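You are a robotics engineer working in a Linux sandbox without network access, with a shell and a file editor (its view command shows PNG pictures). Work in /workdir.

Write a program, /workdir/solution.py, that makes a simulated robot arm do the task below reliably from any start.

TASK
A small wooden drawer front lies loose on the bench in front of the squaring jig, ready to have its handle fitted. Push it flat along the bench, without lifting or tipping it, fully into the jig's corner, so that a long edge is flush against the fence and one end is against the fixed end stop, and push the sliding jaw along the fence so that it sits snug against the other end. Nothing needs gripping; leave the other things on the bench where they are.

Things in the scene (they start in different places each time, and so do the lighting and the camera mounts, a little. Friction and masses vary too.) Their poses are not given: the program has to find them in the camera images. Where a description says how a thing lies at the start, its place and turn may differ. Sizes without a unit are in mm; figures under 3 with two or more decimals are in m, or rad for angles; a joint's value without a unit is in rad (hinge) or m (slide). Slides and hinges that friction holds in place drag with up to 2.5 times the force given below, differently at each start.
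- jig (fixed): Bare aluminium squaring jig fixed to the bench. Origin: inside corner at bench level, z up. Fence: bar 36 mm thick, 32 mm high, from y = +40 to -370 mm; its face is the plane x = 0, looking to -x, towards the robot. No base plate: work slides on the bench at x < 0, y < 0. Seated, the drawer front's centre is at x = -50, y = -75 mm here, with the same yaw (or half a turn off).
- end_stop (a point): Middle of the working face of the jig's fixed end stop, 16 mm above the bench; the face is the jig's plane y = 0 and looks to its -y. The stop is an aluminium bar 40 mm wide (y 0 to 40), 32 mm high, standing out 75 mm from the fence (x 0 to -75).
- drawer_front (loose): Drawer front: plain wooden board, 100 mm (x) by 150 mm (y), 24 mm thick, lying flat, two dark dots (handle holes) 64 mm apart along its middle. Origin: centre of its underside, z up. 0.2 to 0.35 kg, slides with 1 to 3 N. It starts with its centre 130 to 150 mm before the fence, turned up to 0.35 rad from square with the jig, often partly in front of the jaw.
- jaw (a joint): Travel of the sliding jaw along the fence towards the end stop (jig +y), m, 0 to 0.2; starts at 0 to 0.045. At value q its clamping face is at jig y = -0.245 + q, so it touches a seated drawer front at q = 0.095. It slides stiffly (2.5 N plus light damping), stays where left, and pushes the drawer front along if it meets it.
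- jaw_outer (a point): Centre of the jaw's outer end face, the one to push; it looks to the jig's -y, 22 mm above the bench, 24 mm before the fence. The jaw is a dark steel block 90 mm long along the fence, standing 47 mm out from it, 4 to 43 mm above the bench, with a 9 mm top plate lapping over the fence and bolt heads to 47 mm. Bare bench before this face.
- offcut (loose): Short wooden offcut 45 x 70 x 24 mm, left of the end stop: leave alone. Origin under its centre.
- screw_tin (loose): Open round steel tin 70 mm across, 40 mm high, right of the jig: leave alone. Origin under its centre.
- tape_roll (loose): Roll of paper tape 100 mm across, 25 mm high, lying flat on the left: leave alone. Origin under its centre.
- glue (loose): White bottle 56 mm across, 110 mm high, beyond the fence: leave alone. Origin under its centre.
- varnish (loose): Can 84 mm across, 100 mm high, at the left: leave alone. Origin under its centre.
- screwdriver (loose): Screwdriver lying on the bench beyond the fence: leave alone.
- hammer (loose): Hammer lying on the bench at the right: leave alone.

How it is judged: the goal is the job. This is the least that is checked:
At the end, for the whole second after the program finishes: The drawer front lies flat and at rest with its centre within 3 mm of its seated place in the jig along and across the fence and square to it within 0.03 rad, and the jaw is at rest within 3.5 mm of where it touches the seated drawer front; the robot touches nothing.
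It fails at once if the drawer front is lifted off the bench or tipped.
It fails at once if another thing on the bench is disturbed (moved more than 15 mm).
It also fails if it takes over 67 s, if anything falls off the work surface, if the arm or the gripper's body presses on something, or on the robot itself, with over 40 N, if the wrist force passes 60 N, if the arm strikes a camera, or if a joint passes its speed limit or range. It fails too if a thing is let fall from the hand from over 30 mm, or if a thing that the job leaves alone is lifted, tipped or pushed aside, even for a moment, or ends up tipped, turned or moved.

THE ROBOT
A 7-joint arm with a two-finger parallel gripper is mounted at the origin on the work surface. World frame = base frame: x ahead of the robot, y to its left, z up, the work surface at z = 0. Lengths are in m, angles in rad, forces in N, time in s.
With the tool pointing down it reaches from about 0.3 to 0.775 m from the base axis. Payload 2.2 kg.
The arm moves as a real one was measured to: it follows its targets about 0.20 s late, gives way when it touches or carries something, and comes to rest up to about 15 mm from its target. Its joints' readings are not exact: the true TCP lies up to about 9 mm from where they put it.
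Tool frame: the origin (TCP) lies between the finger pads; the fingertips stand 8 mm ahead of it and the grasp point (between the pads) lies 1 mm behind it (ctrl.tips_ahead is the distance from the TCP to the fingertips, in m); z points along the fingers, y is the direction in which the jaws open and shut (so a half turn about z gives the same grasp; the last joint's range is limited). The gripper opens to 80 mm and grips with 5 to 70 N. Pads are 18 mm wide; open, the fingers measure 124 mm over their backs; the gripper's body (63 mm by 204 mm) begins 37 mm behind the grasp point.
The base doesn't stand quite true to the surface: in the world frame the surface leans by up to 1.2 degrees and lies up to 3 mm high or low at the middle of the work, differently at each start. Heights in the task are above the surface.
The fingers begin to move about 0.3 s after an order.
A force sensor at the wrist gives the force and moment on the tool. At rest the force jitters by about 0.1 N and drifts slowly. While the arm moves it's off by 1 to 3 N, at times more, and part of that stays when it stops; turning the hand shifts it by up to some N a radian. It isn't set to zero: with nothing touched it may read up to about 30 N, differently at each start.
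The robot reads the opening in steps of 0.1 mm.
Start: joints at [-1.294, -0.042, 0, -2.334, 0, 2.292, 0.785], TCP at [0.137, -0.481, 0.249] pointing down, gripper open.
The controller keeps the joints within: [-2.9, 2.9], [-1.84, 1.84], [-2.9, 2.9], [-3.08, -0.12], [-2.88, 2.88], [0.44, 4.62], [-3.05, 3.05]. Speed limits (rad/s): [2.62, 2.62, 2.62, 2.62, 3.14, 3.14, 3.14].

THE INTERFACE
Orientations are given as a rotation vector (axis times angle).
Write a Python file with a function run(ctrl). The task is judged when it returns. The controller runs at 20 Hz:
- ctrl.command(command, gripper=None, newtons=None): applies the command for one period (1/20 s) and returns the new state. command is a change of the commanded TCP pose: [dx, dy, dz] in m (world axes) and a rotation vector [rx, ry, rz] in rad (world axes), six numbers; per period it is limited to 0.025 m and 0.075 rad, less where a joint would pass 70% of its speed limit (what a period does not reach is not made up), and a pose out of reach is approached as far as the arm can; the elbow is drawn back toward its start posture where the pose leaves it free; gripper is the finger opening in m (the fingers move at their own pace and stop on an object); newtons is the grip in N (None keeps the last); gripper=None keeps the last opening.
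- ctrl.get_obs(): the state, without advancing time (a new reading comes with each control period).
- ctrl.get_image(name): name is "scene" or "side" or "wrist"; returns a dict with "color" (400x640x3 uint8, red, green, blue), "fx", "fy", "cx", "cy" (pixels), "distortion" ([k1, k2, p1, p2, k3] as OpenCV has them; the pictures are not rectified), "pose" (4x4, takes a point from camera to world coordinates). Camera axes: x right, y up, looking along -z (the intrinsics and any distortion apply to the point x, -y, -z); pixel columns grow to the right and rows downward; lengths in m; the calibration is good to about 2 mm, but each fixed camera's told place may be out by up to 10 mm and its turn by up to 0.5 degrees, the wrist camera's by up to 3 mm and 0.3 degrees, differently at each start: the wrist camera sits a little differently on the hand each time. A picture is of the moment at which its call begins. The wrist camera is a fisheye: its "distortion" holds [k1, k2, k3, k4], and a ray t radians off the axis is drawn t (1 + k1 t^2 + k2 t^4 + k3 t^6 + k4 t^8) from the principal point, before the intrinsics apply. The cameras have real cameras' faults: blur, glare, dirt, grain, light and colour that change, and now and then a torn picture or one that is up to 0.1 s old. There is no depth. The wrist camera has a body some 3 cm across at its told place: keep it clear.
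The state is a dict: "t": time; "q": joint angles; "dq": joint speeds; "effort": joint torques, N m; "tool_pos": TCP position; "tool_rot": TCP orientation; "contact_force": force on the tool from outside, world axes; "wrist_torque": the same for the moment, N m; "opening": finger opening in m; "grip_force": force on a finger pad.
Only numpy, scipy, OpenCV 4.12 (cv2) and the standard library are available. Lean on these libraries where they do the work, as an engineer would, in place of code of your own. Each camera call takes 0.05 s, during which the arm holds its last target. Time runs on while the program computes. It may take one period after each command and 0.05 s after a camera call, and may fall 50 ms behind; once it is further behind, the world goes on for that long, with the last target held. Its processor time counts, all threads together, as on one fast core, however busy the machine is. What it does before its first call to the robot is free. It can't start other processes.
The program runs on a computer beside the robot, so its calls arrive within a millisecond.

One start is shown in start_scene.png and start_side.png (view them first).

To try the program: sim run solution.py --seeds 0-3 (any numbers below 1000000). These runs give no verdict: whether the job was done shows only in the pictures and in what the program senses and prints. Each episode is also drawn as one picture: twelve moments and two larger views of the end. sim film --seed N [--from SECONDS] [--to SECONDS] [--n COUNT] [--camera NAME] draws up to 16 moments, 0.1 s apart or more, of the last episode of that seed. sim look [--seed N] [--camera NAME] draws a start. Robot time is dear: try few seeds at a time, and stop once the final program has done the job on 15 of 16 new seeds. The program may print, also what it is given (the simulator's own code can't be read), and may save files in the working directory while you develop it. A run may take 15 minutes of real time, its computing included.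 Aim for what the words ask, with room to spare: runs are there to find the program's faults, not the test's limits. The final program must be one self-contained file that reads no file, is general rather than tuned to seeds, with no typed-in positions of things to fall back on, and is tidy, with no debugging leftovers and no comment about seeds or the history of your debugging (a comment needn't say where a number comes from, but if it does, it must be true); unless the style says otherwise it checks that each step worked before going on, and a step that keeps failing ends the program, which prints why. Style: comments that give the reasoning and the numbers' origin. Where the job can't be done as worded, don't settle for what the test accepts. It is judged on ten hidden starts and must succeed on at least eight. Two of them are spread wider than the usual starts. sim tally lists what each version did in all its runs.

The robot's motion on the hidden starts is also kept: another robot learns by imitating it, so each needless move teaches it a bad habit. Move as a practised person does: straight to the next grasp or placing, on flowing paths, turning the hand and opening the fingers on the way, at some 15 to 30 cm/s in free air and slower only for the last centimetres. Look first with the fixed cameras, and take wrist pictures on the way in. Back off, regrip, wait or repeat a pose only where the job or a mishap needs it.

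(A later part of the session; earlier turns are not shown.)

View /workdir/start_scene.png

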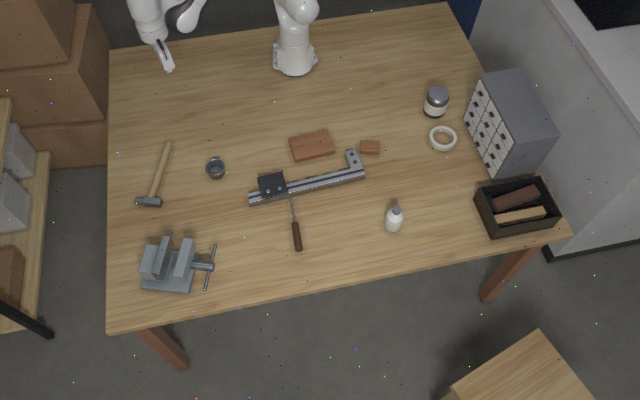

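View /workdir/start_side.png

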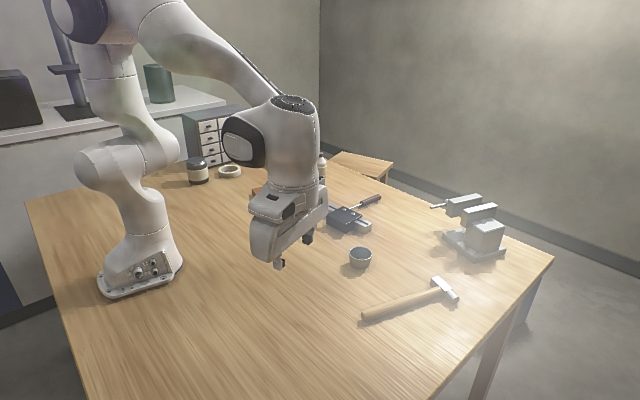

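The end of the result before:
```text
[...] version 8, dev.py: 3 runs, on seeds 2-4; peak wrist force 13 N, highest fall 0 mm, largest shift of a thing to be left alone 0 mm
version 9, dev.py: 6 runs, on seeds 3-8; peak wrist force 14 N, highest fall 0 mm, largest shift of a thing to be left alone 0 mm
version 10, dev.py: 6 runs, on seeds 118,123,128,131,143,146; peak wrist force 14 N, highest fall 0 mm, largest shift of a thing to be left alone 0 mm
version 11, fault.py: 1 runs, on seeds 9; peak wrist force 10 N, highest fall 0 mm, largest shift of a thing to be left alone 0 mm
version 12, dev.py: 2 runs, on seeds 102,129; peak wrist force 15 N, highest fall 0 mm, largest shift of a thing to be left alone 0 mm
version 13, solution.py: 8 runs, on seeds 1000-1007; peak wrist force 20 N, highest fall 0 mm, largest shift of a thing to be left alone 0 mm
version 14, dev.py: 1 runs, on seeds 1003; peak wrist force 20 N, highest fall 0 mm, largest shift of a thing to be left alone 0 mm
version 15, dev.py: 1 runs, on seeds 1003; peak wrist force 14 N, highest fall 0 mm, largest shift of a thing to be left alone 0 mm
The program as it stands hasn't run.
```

```bash
cd /workdir && sed -n 275,570p solution.py
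```

```bash
cd /workdir && time sim run solution.py --seeds 2000-2007
```

```text
    def __init__(self, state):
        self.state = state
        self.seen = Counter()  # how many pictures have lately confirmed each part
        self.last_pose = None
        self.doubt(0.007, 0.05)  # within the jig the survey is good to about two scene pixels

    def doubt(self, place, angle):
        """Trust the state no more than a survey, and board and jaw to `place` and `angle`.
        The scene camera may be out by 10 mm and by 0.5 degrees at 1.8 m, the arm by 9 mm,
        and the bench leans by up to 0.02 rad."""
        self.cov = np.diag(np.square([0.013, 0.013, 0.007, 0.015, 0.012, 0.012, place, place, place, angle, 0, 0, 0]))

    def restart(self, index, value, sigma):
        """Replace some entries of the state, as after the hand has moved the thing."""
        entries = np.arange(len(self.state))[index]
        self.state[entries] = value
        self.cov[entries, :] = self.cov[:, entries] = 0
        self.cov[entries, entries] = np.square(sigma)

    def prior(self, pose):
        """The covariance for a picture from this camera pose. The arm's error changes with
        its posture, and the camera's 3 mm and 0.3 degrees turn with the hand."""
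        last = pose if self.last_pose is None else self.last_pose
        moved = np.linalg.norm(pose[:3, 3] - last[:3, 3])
        turned = Rotation.from_matrix(pose[:3, :3] @ last[:3, :3].T).magnitude()
        rise, lean = 0.0005 + 0.02 * moved, 0.001 + 0.005 * turned
        shift = rise + 0.003 * turned
        prior = self.cov.copy()
        # Jaw and board stay put, but a little slack lets good pictures overrule an early poor one.
        prior[:AGE, :AGE] += np.diag(np.square([shift, shift, rise, lean, lean, lean, 0.0005, 0.0005, 0.0005, 0.004]))
        return prior

    def update(self, picture, obs, velocity, spin):
        """Fold in one wrist picture, unless it is torn, blurred or otherwise does not fit."""
        # Now and then a picture is up to 0.1 s old; glare shifts an edge by a pixel or two.
        self.restart([AGE, METAL_SWELL, BOARD_SWELL], 0.0, [0.03, 1.5, 1.0])
        marks = visible_marks(self.state, picture["pose"][:3, 3], obs)
        kinds = np.repeat([kind for kind, _, _ in marks], [len(rows) for _, _, rows in marks])
        parts = np.repeat([part for _, part, _ in marks], [len(rows) for _, _, rows in marks])
        on_board, on_dot = kinds == "board", kinds == "dot"

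        def draw(state, outward=0.0, along=0.0):
            world = frames(state)
            points = np.vstack([(rows[:, :3] + outward * rows[:, 3:6] + along * rows[:, 6:]) @ world[part][0].T
                                + world[part][1] for _, part, rows in marks])
            # Seen from where the camera was earlier, things lie further along its motion.
            points += state[AGE] * (velocity + np.cross(spin, points - obs["tool_pos"]))
            return project(picture, points, fisheye=True)

        if len(kinds) < 15 or draw(self.state)[1].sum() < 15:
            return
        prior = self.prior(picture["pose"])
        state, information, tiny = self.state.copy(), np.linalg.inv(prior), 1e-5
        for reach, coarse in ((36, True), (12, True), (6, False), (5, False)):  # pixels to each side
            pixels, inside = draw(state)
            tangent = (draw(state, along=tiny)[0] - pixels) / tiny
            scale = np.linalg.norm(tangent, axis=1) + 1e-9
            normal = tangent[:, ::-1] * [1, -1] / scale[:, None]
            normal *= np.sign(np.sum((draw(state, outward=tiny)[0] - pixels) * normal, axis=1))[:, None]
            spread = None
            if coarse:  # the fine steps are too small to change the slopes
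                slopes = np.column_stack([np.sum((draw(state + tiny * e)[0] - pixels) * normal, axis=1) / tiny
                                          for e in np.eye(len(state))[:METAL_SWELL]] + [~on_board & ~on_dot, on_board])
                spread = np.sqrt(np.einsum("ij,jk,ik->i", slopes, prior, slopes)) + 3
            pixels = pixels + normal * (slopes[:, METAL_SWELL:] @ state[METAL_SWELL:])[:, None]
            offset, clear = find_edges(picture["color"], pixels, normal, on_board, reach, spread)
            for pair in np.flatnonzero(on_dot).reshape(-1, 2):
                dot = find_dot(picture["color"], pixels[pair[0]], tangent[pair]) if inside[pair[0]] else None
                clear[pair] = dot is not None
                if dot is not None:
                    offset[pair] = normal[pair] @ (dot - pixels[pair[0]])

            # Far points crowd together in a fisheye, and then count for less than one each. The
            # board's shadow is reddish and can pass for its edge, so a dot outweighs a whole edge.
            worth = inside * np.minimum(scale * EDGE_PITCH / 6, 1) ** 2 * np.where(on_dot, 20, 1)
            step = np.zeros(len(state))
            for width in np.geomspace(reach, max(reach / 6, 1.5), 6):  # narrowing weights shed false edges
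                # A point is trusted to 2 pixels only, because neighbours share their errors.
                weight = worth * clear / (1 + ((offset - slopes @ step) / width) ** 2) / 2.0 ** 2
                hessian = information + slopes.T @ (slopes * weight[:, None])
                step = np.linalg.solve(hessian, slopes.T @ (weight * offset) + information @ (self.state - state))
            state = state + step

        agree = worth * (clear & (np.abs(offset - slopes @ step) < 2.5))
        support = {part: (agree[parts == part].sum(), worth[parts == part].sum()) for part in ("jig", "jaw", "board")}
        # A part that is well in view and mostly does not fit spoils the picture.
        if agree.sum() < 15 or any(shown > 15 and fits < 0.45 * shown for fits, shown in support.values()):
            return
        self.state, self.cov, self.last_pose = state, np.linalg.inv(hessian), picture["pose"]
        self.seen.update(part for part, (fits, _) in support.items() if fits > 4)


# ======================================================================================
# Moving
# ======================================================================================

PERIOD = 0.05
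FREE_SPEED = 0.25     # m/s through free air
PUSH_SPEED = 0.07     # m/s behind a sliding part; friction stops it within a millimetre
TOUCH_SPEED = 0.025   # m/s over the last millimetres before a hard stop
ACCELERATION = 0.5    # m/s^2
YAW_ARM = 0.22        # m of path that a radian of turn counts for: under 1.2 rad/s, which the
                      # limit of 0.075 rad a period allows even with pictures in between
SMOOTHING = 14.0      # rad/s, of the critically damped filter that rounds the path's corners
PICTURE_PAUSE = 0.24  # s between wrist pictures, each of which holds the target for a period

# Modified Denavit-Hartenberg rows (a, d, alpha) of a Franka arm, the last out to the TCP;
# they reproduce this arm's TCP readings to a millimetre.
LINKS = [(0, 0.333, 0), (0, 0, -np.pi / 2), (0, 0.316, np.pi / 2), (0.0825, 0, np.pi / 2),
         (-0.0825, 0.384, -np.pi / 2), (0, 0, np.pi / 2), (0.088, 0.2104, np.pi / 2)]
# Rounded from fits to recorded free moves: after a dead time, a joint trails its target
# by LAG * speed + INERTIA * acceleration + FRICTION * sign(speed).
DEAD_TIME = 0.08
JOINT_LAG = np.array([0.11, 0.20, 0.11, 0.19, 0.18, 0.23, 0.15])
JOINT_INERTIA = np.array([0.010, 0.013, 0.008, 0.006, 0.003, 0.002, 0.004])
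JOINT_FRICTION = np.array([0.004, 0.010, 0.003, 0.009, 0.016, 0.012, 0.020])
# Feedback on what is left. The dead time makes the arm swing at a gain of 1.5; this is a third.
GAIN, INTEGRAL_GAIN = 0.5, 2.0
TRIM_LIMIT = np.repeat([0.012, 0.04], 3)  # m and rad: about the most that friction holds back


def jacobian(q):
    """TCP velocity and spin (6 rows, world axes) per joint speed."""
    rot, point, axes, origins = np.eye(3), np.zeros(3), [], []
    for (a, d, alpha), angle in zip(LINKS, q):
        point = point + a * rot[:, 0]
        rot = rot @ Rotation.from_euler("XZ", [alpha, angle]).as_matrix()
        point = point + d * rot[:, 2]
        axes.append(rot[:, 2])
        origins.append(point)
    return np.vstack([np.cross(axes, point - np.array(origins)).T, np.transpose(axes)])


def hand_down(yaw):
    """The tool pointing down, with its x axis (the camera's side) towards yaw."""
    return Rotation.from_euler("ZX", [yaw, np.pi])


def curve(points):
    """Dense samples of the smooth curve that the control points (x, y, z, yaw) span."""
    degree = min(3, len(points) - 1)
    knots = np.r_[np.zeros(degree), np.linspace(0, 1, len(points) - degree + 1), np.ones(degree)]
    return BSpline(knots, np.array(points), degree)(np.linspace(0, 1, 80))


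def slowing(distance):
    """The speed from which TOUCH_SPEED is reached over the distance. It brakes at half the
    acceleration, since braking happens near things."""
    return np.sqrt(TOUCH_SPEED ** 2 + ACCELERATION * max(distance, 0))


class Arm:
    """Follows paths of fingertip poses (x, y, z, yaw), taking wrist pictures on the way."""

    def __init__(self, ctrl, estimate):
        self.ctrl, self.estimate = ctrl, estimate
        self.steady = estimate.state.copy()  # the estimate, smoothed for steering by
        self.obs = ctrl.get_obs()
        self.sent = self.obs["tool_pos"].copy(), Rotation.from_rotvec(self.obs["tool_rot"])
        axis = self.sent[1].apply([1, 0, 0])
        self.goal = self.due = np.r_[self.tips(), np.arctan2(axis[1], axis[0])]  # due: the goal, filtered
        self.rate = self.recent_speed = np.zeros(4)
        self.trim = np.zeros(6)
        self.opening = None
        self.next_picture = 0.0

    def tips(self):
        """Measured place of the point between the fingertips."""
        return self.obs["tool_pos"] + Rotation.from_rotvec(self.obs["tool_rot"]).apply([0, 0, self.ctrl.tips_ahead])

    def to_world(self, poses):
        """Poses (x, y, z, yaw) from the jig frame to the world."""
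        poses = np.atleast_2d(poses)
        rot, origin = frames(self.steady)["jig"]
        return np.column_stack([poses[:, :3] @ rot.T + origin, poses[:, 3] + self.steady[YAW]])

    def to_jig(self, pose):
        """One pose from the world to the jig frame."""
        rot, origin = frames(self.steady)["jig"]
        return np.r_[(pose[:3] - origin) @ rot, pose[3] - self.steady[YAW]]

    def here(self):
        """The fingertips' pose in the jig frame."""
        return self.to_jig(np.r_[self.tips(), self.due[3]])

    def picture_due(self):
        return self.obs["t"] >= self.next_picture

    def step(self, goal, look=False, yielding=None):
        """One control period towards the goal, and with `look` a wrist picture after it.

        Left alone the arm trails by centimetres and sticks up to 15 mm off, too much for a
        24 mm board. So the target leads by what the joints will trail, and the rest is fed
        back, except along `yielding`, where a contact is meant to hold the hand back."""
        span = 2 * PERIOD if look else PERIOD  # the arm holds this target through the picture
        expected = self.due - DEAD_TIME * self.recent_speed
        error = np.r_[expected[:3] - self.tips(),
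                      (hand_down(expected[3]) * Rotation.from_rotvec(self.obs["tool_rot"]).inv()).as_rotvec()]
        if yielding is not None:
            error[:3] -= yielding * (error[:3] @ yielding)
        self.trim = np.clip(self.trim + INTEGRAL_GAIN * span * error, -TRIM_LIMIT, TRIM_LIMIT)

        due, rate, tick = self.due, self.rate, 0.005
        for _ in range(round(span / tick)):
            rate = rate + tick * SMOOTHING * (SMOOTHING * (goal - due) - 2 * rate)
            due = due + tick * rate
        middle, speed, speeding = (due + self.due) / 2, (due - self.due) / span, (rate - self.rate) / span
        self.goal, self.due, self.rate, self.recent_speed = goal, due, rate, speed

        jac = jacobian(self.obs["q"])
        to_joints = np.linalg.pinv(jac)[:, [0, 1, 2, 5]]
        dq = to_joints @ speed
        lead = jac @ (JOINT_LAG * dq + JOINT_INERTIA * (to_joints @ speeding) + JOINT_FRICTION * np.tanh(dq / 0.03))
        offset = lead + self.trim + GAIN * error
        shift = middle[:3] + [0, 0, self.ctrl.tips_ahead] + offset[:3] - self.sent[0]
        swing = (Rotation.from_rotvec(offset[3:]) * hand_down(middle[3]) * self.sent[1].inv()).as_rotvec()
        # Keep within the controller's limits per period, so that `sent` stays its true target.
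        shift *= min(1.0, 0.024 / (np.linalg.norm(shift) + 1e-12))
        swing *= min(1.0, 0.074 / (np.linalg.norm(swing) + 1e-12))
        self.sent = self.sent[0] + shift, Rotation.from_rotvec(swing) * self.sent[1]
        # 40 N holds the fingers in place against twice the hardest push.
        self.obs = self.ctrl.command(np.r_[shift, swing], gripper=self.opening, newtons=40)
        if look:
            self.next_picture = self.obs["t"] + PICTURE_PAUSE
            self.estimate.update(self.ctrl.get_image("wrist"), self.obs, *np.split(jac @ self.obs["dq"], 2))
            self.obs = self.ctrl.get_obs()
        self.steady += 0.25 * (self.estimate.state - self.steady)

    def follow(self, route, speed, watch=lambda: False, yielding=None):
        """Run along route() at up to speed(), taking pictures while watch(), and yield after
        each step. All three are asked afresh each time, so the path bends to the newest estimate."""
        index, pace = 0.0, 0.0
        while True:
            path = route()
            nodes = np.arange(len(path))
            lengths = np.linalg.norm(np.diff(path, axis=0) * [1, 1, 1, YAW_ARM], axis=1)
            run_up = np.r_[0, np.cumsum(lengths + 1e-9)]
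            done = np.interp(index, nodes, run_up)
            look = self.picture_due() and watch()
            span = 2 * PERIOD if look else PERIOD
            pace = min(speed(), pace + ACCELERATION * span, slowing(run_up[-1] - done))
            done += pace * span
            index = np.interp(done, run_up, nodes)
            self.step(np.array([np.interp(index, nodes, column) for column in path.T]), look, yielding)
            yield
            if done >= run_up[-1]:
                return

    def travel(self, waypoints, go_on=lambda: True):
        """Fly a smooth curve from here by waypoints() (jig frame) while go_on(); True on arrival."""
        start, force = self.goal, self.obs["contact_force"]
        loaded_until = self.obs["t"] + 0.5  # a contact that is being left may still unload
        near = lambda: self.here()[1] > FENCE[0, 1] - 0.12  # from further off the camera sees nothing of the job
        for _ in self.follow(lambda: curve([start, *self.to_world(waypoints())]), lambda: FREE_SPEED, near):
            # The reading wanders with the hand's motion and turn, so compare it with its recent past.
            jolt = self.obs["contact_force"] - force
            force = force + 0.1 * jolt
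            if np.linalg.norm(jolt) > 15 and self.obs["t"] > loaded_until:
                raise Bump("the hand met something in free air")
            if not go_on():
                return False
        return True

    def hold(self, waypoint, until, seconds, watch=True):
        """Make for waypoint() (jig frame) until until() holds or the time is up; True if it held."""
        deadline = self.obs["t"] + seconds
        while not until():
            if self.obs["t"] > deadline:
                return False
            self.step(self.to_world(waypoint())[0], look=watch and self.picture_due())
        return True

    def halt(self):
        """Make the present place the goal, which takes the load off a contact."""
        self.goal = self.due = np.r_[self.tips(), self.due[3]]
        self.rate = self.recent_speed = np.zeros(4)


# ======================================================================================
# The job. Poses from here on are in the jig frame.
# ======================================================================================

PUSH_HEIGHT = 0.014   # half the board's height, plus the 2 mm by which touch found the bench higher than seen
CROSS_HEIGHT = 0.10   # top of the arch between pushes: twice the jaw's 47 mm, and a good view
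STANDOFF = 0.014      # room between fingers and part on the way down
SPREAD = 0.068        # opening at which both fingertips still bear on the board's 100 mm end
STOP_GAP = 0.012      # room left to the end stop while the board passes its tip
PAST_TIP = STOP[0, 0] + 0.010  # x at which a corner is safely past that tip
# The tightest turn that two fingers can give the board: if it bears on its corners, 90 mm
# from its centre, fingers 40 mm off the centre line turn it on (90 mm)^2 / 40 mm; plus 10%.
TURN_RADIUS = 0.22
SLANT = 0.35          # rad off the edge's normal that it is pushed at most; needs a friction of 0.37
OVERTRAVEL = 0.05     # how far the target may run past a hard stop; the arm gives about 2 mm a newton
# The jaw is pushed with the back of a closed finger, so the hand need not turn again. The
# fingers widen above their tips, so these are held high, against the jaw's top 16 mm.
JAW_OPENING, JAW_HEIGHT = 0.003, 0.027
```

```text
seed 2000: ran (14.0 s)
  peaks (forces smoothed over 0.04 s; joint_speed as a share of its limit): {'wrist_N': 14.15, 'joint_speed': 0.31}
  printed:
    Seated and clamped. As seen, the drawer front is -0.2 mm across, +0.6 mm along and -0.004 rad from its place, and the jaw +0.1 mm from snug.
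seed 2001: ran (18.15 s)
  peaks (forces smoothed over 0.04 s; joint_speed as a share of its limit): {'wrist_N': 14.84, 'joint_speed': 0.44}
  printed:
    Seated and clamped. As seen, the drawer front is -0.5 mm across, +0.5 mm along and -0.003 rad from its place, and the jaw -0.2 mm from snug.
seed 2002: ran (19.35 s)
  peaks (forces smoothed over 0.04 s; joint_speed as a share of its limit): {'wrist_N': 13.22, 'joint_speed': 0.46}
  printed:
    Seated and clamped. As seen, the drawer front is -0.1 mm across, +0.4 mm along and -0.003 rad from its place, and the jaw -0.1 mm from snug.
seed 2003: ran (20.05 s)
  peaks (forces smoothed over 0.04 s; joint_speed as a share of its limit): {'wrist_N': 14.29, 'joint_speed': 0.44}
  printed:
    Seated and clamped. As seen, the drawer front is +0.0 mm across, +0.3 mm along and -0.002 rad from its place, and the jaw -0.3 mm from snug.
seed 2004: ran (19.35 s)
  peaks (forces smoothed over 0.04 s; joint_speed as a share of its limit): {'wrist_N': 15.69, 'joint_speed': 0.41}
  printed:
    Seated and clamped. As seen, the drawer front is -0.3 mm across, +0.3 mm along and -0.003 rad from its place, and the jaw -0.8 mm from snug.
seed 2005: ran (7.85 s)
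  peaks (forces smoothed over 0.04 s; joint_speed as a share of its limit): {'wrist_N': 2.43, 'joint_speed': 0.64}
  printed:
    Stopped: the fingers do not reach their place behind the board
seed 2006: ran (20.2 s)
  peaks (forces smoothed over 0.04 s; joint_speed as a share of its limit): {'wrist_N': 13.18, 'joint_speed': 0.46}
  printed:
    Seated and clamped. As seen, the drawer front is -0.3 mm across, +0.3 mm along and -0.003 rad from its place, and the jaw -0.3 mm from snug.
seed 2007: ran (18.6 s)
  peaks (forces smoothed over 0.04 s; joint_speed as a share of its limit): {'wrist_N': 13.92, 'joint_speed': 0.45}
  printed:
    Seated and clamped. As seen, the drawer front is +0.2 mm across, +0.5 mm along and -0.001 rad from its place, and the jaw -0.1 mm from snug.
seed 2000 drawn, picture: /workdir/pics/film_51_2000.png
seed 2001 drawn, picture: /workdir/pics/film_51_2001.png
seed 2002 drawn, picture: /workdir/pics/film_51_2002.png
seed 2003 drawn, picture: /workdir/pics/film_51_2003.png
seed 2004 drawn, picture: /workdir/pics/film_51_2004.png
seed 2005 drawn, picture: /workdir/pics/film_51_2005.png
seed 2006 drawn, picture: /workdir/pics/film_51_2006.png
seed 2007 drawn, picture: /workdir/pics/film_51_2007.png
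8 run

real	2m59.721s
user	0m0.096s
sys	0m0.023s
```

View /workdir/pics/film_51_2005.png

```bash
cd /workdir && cat rec.py mk.py an.py
```

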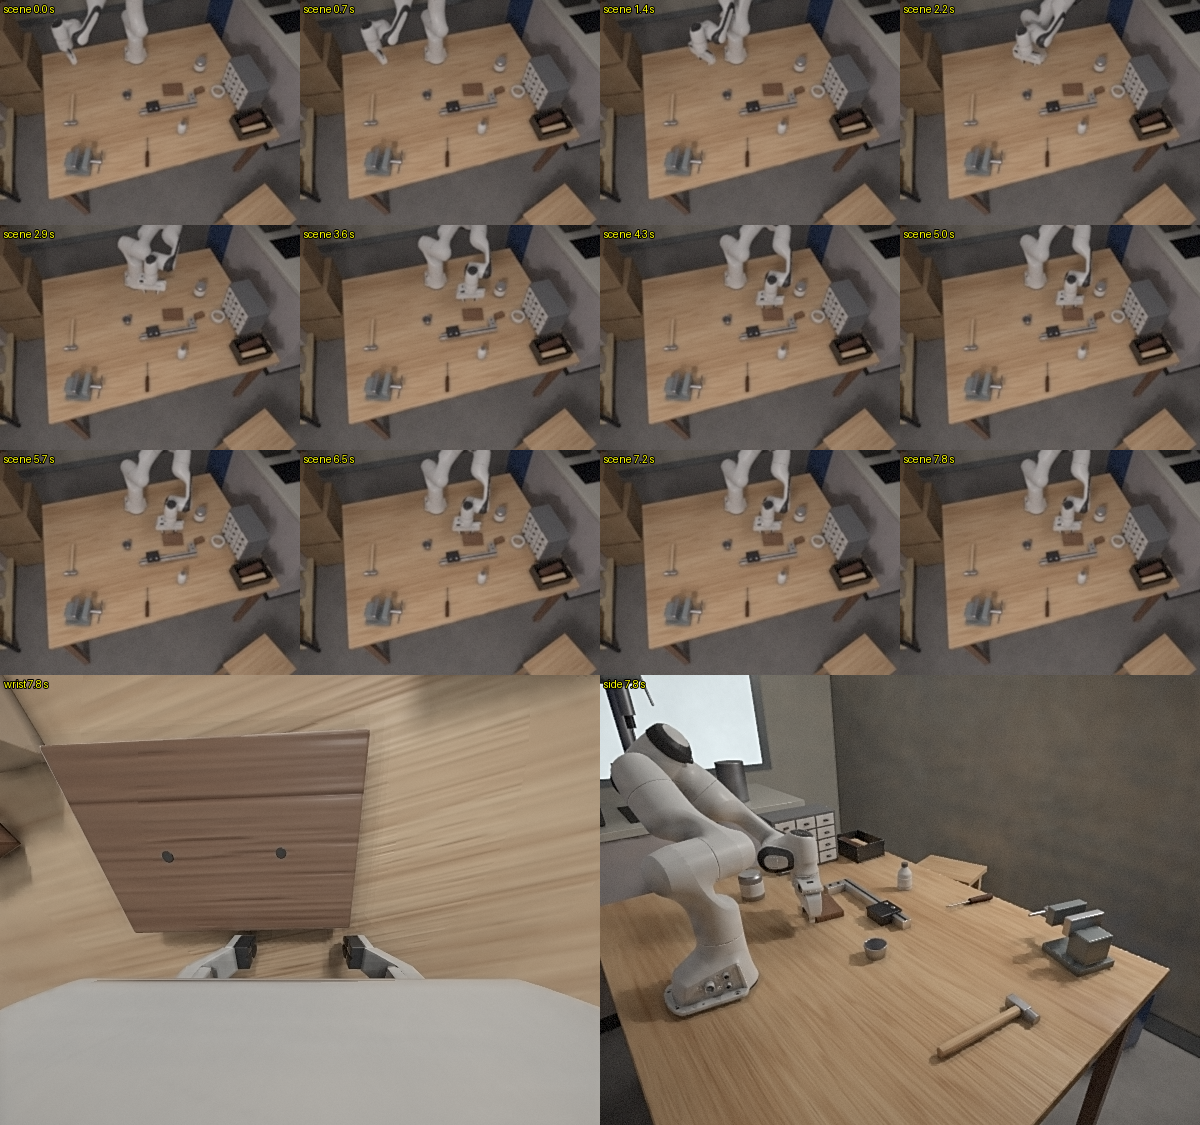

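```text

import pickle, os, traceback
_run = run
_upd = Estimate.update
_LOG = {'cmd': [], 'upd': [], 'scene': []}
_J = {}
def _u(self, picture, obs, velocity, spin):
    s0, c0, lp = self.state.copy(), self.cov.copy(), self.last_pose
    self.dbg = None
    _upd(self, picture, obs, velocity, spin)
    _LOG['upd'].append(dict(im=picture, o=obs, v=velocity, w=spin, s0=s0, c0=c0, lp=lp, s=self.state.copy(), c=self.cov, r=dict(self.seen) if self.last_pose is not lp else {}, dbg=self.dbg))
Estimate.update = _u
_st = Arm.step
def _s(self, goal, look=False, yielding=None):
    _st(self, goal, look, yielding)
    _LOG['cmd'].append((self.obs, self.due, self.sent[0], self.steady.copy(), yielding is not None))
Arm.step = _s
_sv = survey
def survey(p):
    _LOG['scene'].append(p); return _sv(p)
_push = Job.push
_P = []
def _p(self, path, side, home, limit, press=None, drag=0.):
    _J['j'] = self; t0 = self.arm.obs['t']; s = self.arm.steady.copy(); h = self.arm.here(); n = len(_LOG['cmd']); seen = dict(self.estimate.seen)
    r = _push(self, path, side, home, limit, press, drag)
    z = [self.arm.to_jig(np.r_[c[0]['tool_pos'], 0])[2] * 1e3 - 8 for c in _LOG['cmd'][n:]]
    _P.append((s, h))
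    print('push %.1f-%.1f' % (t0, self.arm.obs['t']), (s[:10] * 1e3).round(1).tolist(), list(seen.values()), r[0], 'to_go %.1f' % ((home - r[1][:3] @ turn(side)[:, 0]) * 1e3), 'z %.1f..%.1f' % (min(z), max(z)))
    return r
Job.push = _p
_la = Job.look_again
def _l(self, *a): print('LOOK AGAIN', self.arm.obs['t'], a); _la(self, *a)
Job.look_again = _l
def touch():
    job = _J['j']; arm = job.arm; job.estimate.update = lambda *a: None; arm.opening = SPREAD
    for s, h in _P[-2::-1]:
        job.estimate.state = s.copy(); up = job.lift_off()
        arm.travel(lambda: up + [raised(h, .1), raised(h, .05), raised(h, .02)])
        arm.hold(lambda: raised(h, .02), lambda: False, .4, watch=False); f = arm.obs['contact_force'][2]
        route = arm.to_world([raised(h, .02), raised(h, -.02)])
        for _ in arm.follow(lambda: route, lambda: .015):
            if arm.obs['contact_force'][2] - f > 4: break
        print('TOUCH z %.1f' % (arm.here()[2] * 1e3)); arm.halt()
    up = job.lift_off(); arm.travel(lambda: up)
def run(ctrl):
    try:
        _run(ctrl)
        _LOG['end'] = [ctrl.get_image(n) for n in ('wrist', 'scene')]
        if TOUCH: touch()
    except Exception:
        print(traceback.format_exc())
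    k = int(abs(_LOG['scene'][0]['pose'][0, 3]) * 1e5)
    pickle.dump(_LOG, open('/workdir/d/r_%d.pkl' % k, 'wb')); print('log', k, 'pictures', sum(bool(u['r']) for u in _LOG['upd']), '/', sum(bool(u['dbg']) for u in _LOG['upd']))
import sys
s=open('solution.py').read()
s=s.replace("        support = {","        self.dbg = (draw(state)[0], inside, agree > 0, pixels + normal * offset[:, None], clear, state.copy())\n        support = {")
open('vis.py','w').write(s)
s=s.replace("    # Under half the weakest","    print('contrast %.2f %.3f' % (jig_contrast, board_contrast), np.round([travel, *board], 3))\n    # Under half the weakest")
open('dev.py','w').write(s+open('rec.py').read()+'TOUCH=%s\n'%(len(sys.argv)>1))
import pickle,sys
from vis import *
np.set_printoptions(precision=1,suppress=True,linewidth=220)
L=pickle.load(open('d/r_%s.pkl'%sys.argv[1],'rb'))
if 'c' in sys.argv[2]:
  f0=L['cmd'][0][0]['contact_force']
  for o,g,sent,st,y in L['cmd'][::int(sys.argv[3]) if len(sys.argv)>3 else 2]:
    rot,org=frames(st)['jig'];R=Rotation.from_rotvec(o['tool_rot'])
    tip=o['tool_pos']+R.apply([0,0,.008])
    print('%.2f'%o['t'],'P' if y else ' ','goal',(g[:3]-org)@rot*1e3,'%.2f'%(g[3]-st[3]),'tip',(tip-org)@rot*1e3,'rot',(R*Rotation.from_euler('ZX',[g[3],np.pi]).inv()).as_rotvec()*1e2,'corr',(sent-g[:3]-[0,0,.008])@rot*1e3,'F',(o['contact_force']-f0)@rot,'%.0f'%(o['opening']*1e3))
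if 'u' in sys.argv[2]:
  for u in L['upd']: print('%.2f'%u['o']['t'],u['s'][:11]*1e3,u['s'][11:],u['r'], u['dbg'] and (u['dbg'][1].sum(),u['dbg'][2].sum()))
if 'i' in sys.argv[2]:
  U=[u for u in L['upd'] if u['dbg']];out=[]
  for k in np.linspace(0,len(U)-1,15).astype(int):
    u=U[k];t=u['im']['color'][...,::-1];t=np.clip(t*(120/t.mean()),0,255).astype('u1')
    p,ins,ag,*_=u['dbg']
    for a,b,c in zip(p,ins,ag):
        if b: cv2.circle(t,tuple(int(v) for v in a*16),20,(0,255,0) if c else (0,0,255),-1,cv2.LINE_AA,4)
    cv2.putText(t,'%.2f %s'%(u['o']['t'],bool(u['r'])),(250,380),0,.8,(0,255,255),2);out.append(t)
  cv2.imwrite('m.png',np.vstack([np.hstack(out[i:i+3]) for i in range(0,15,3)]))
```

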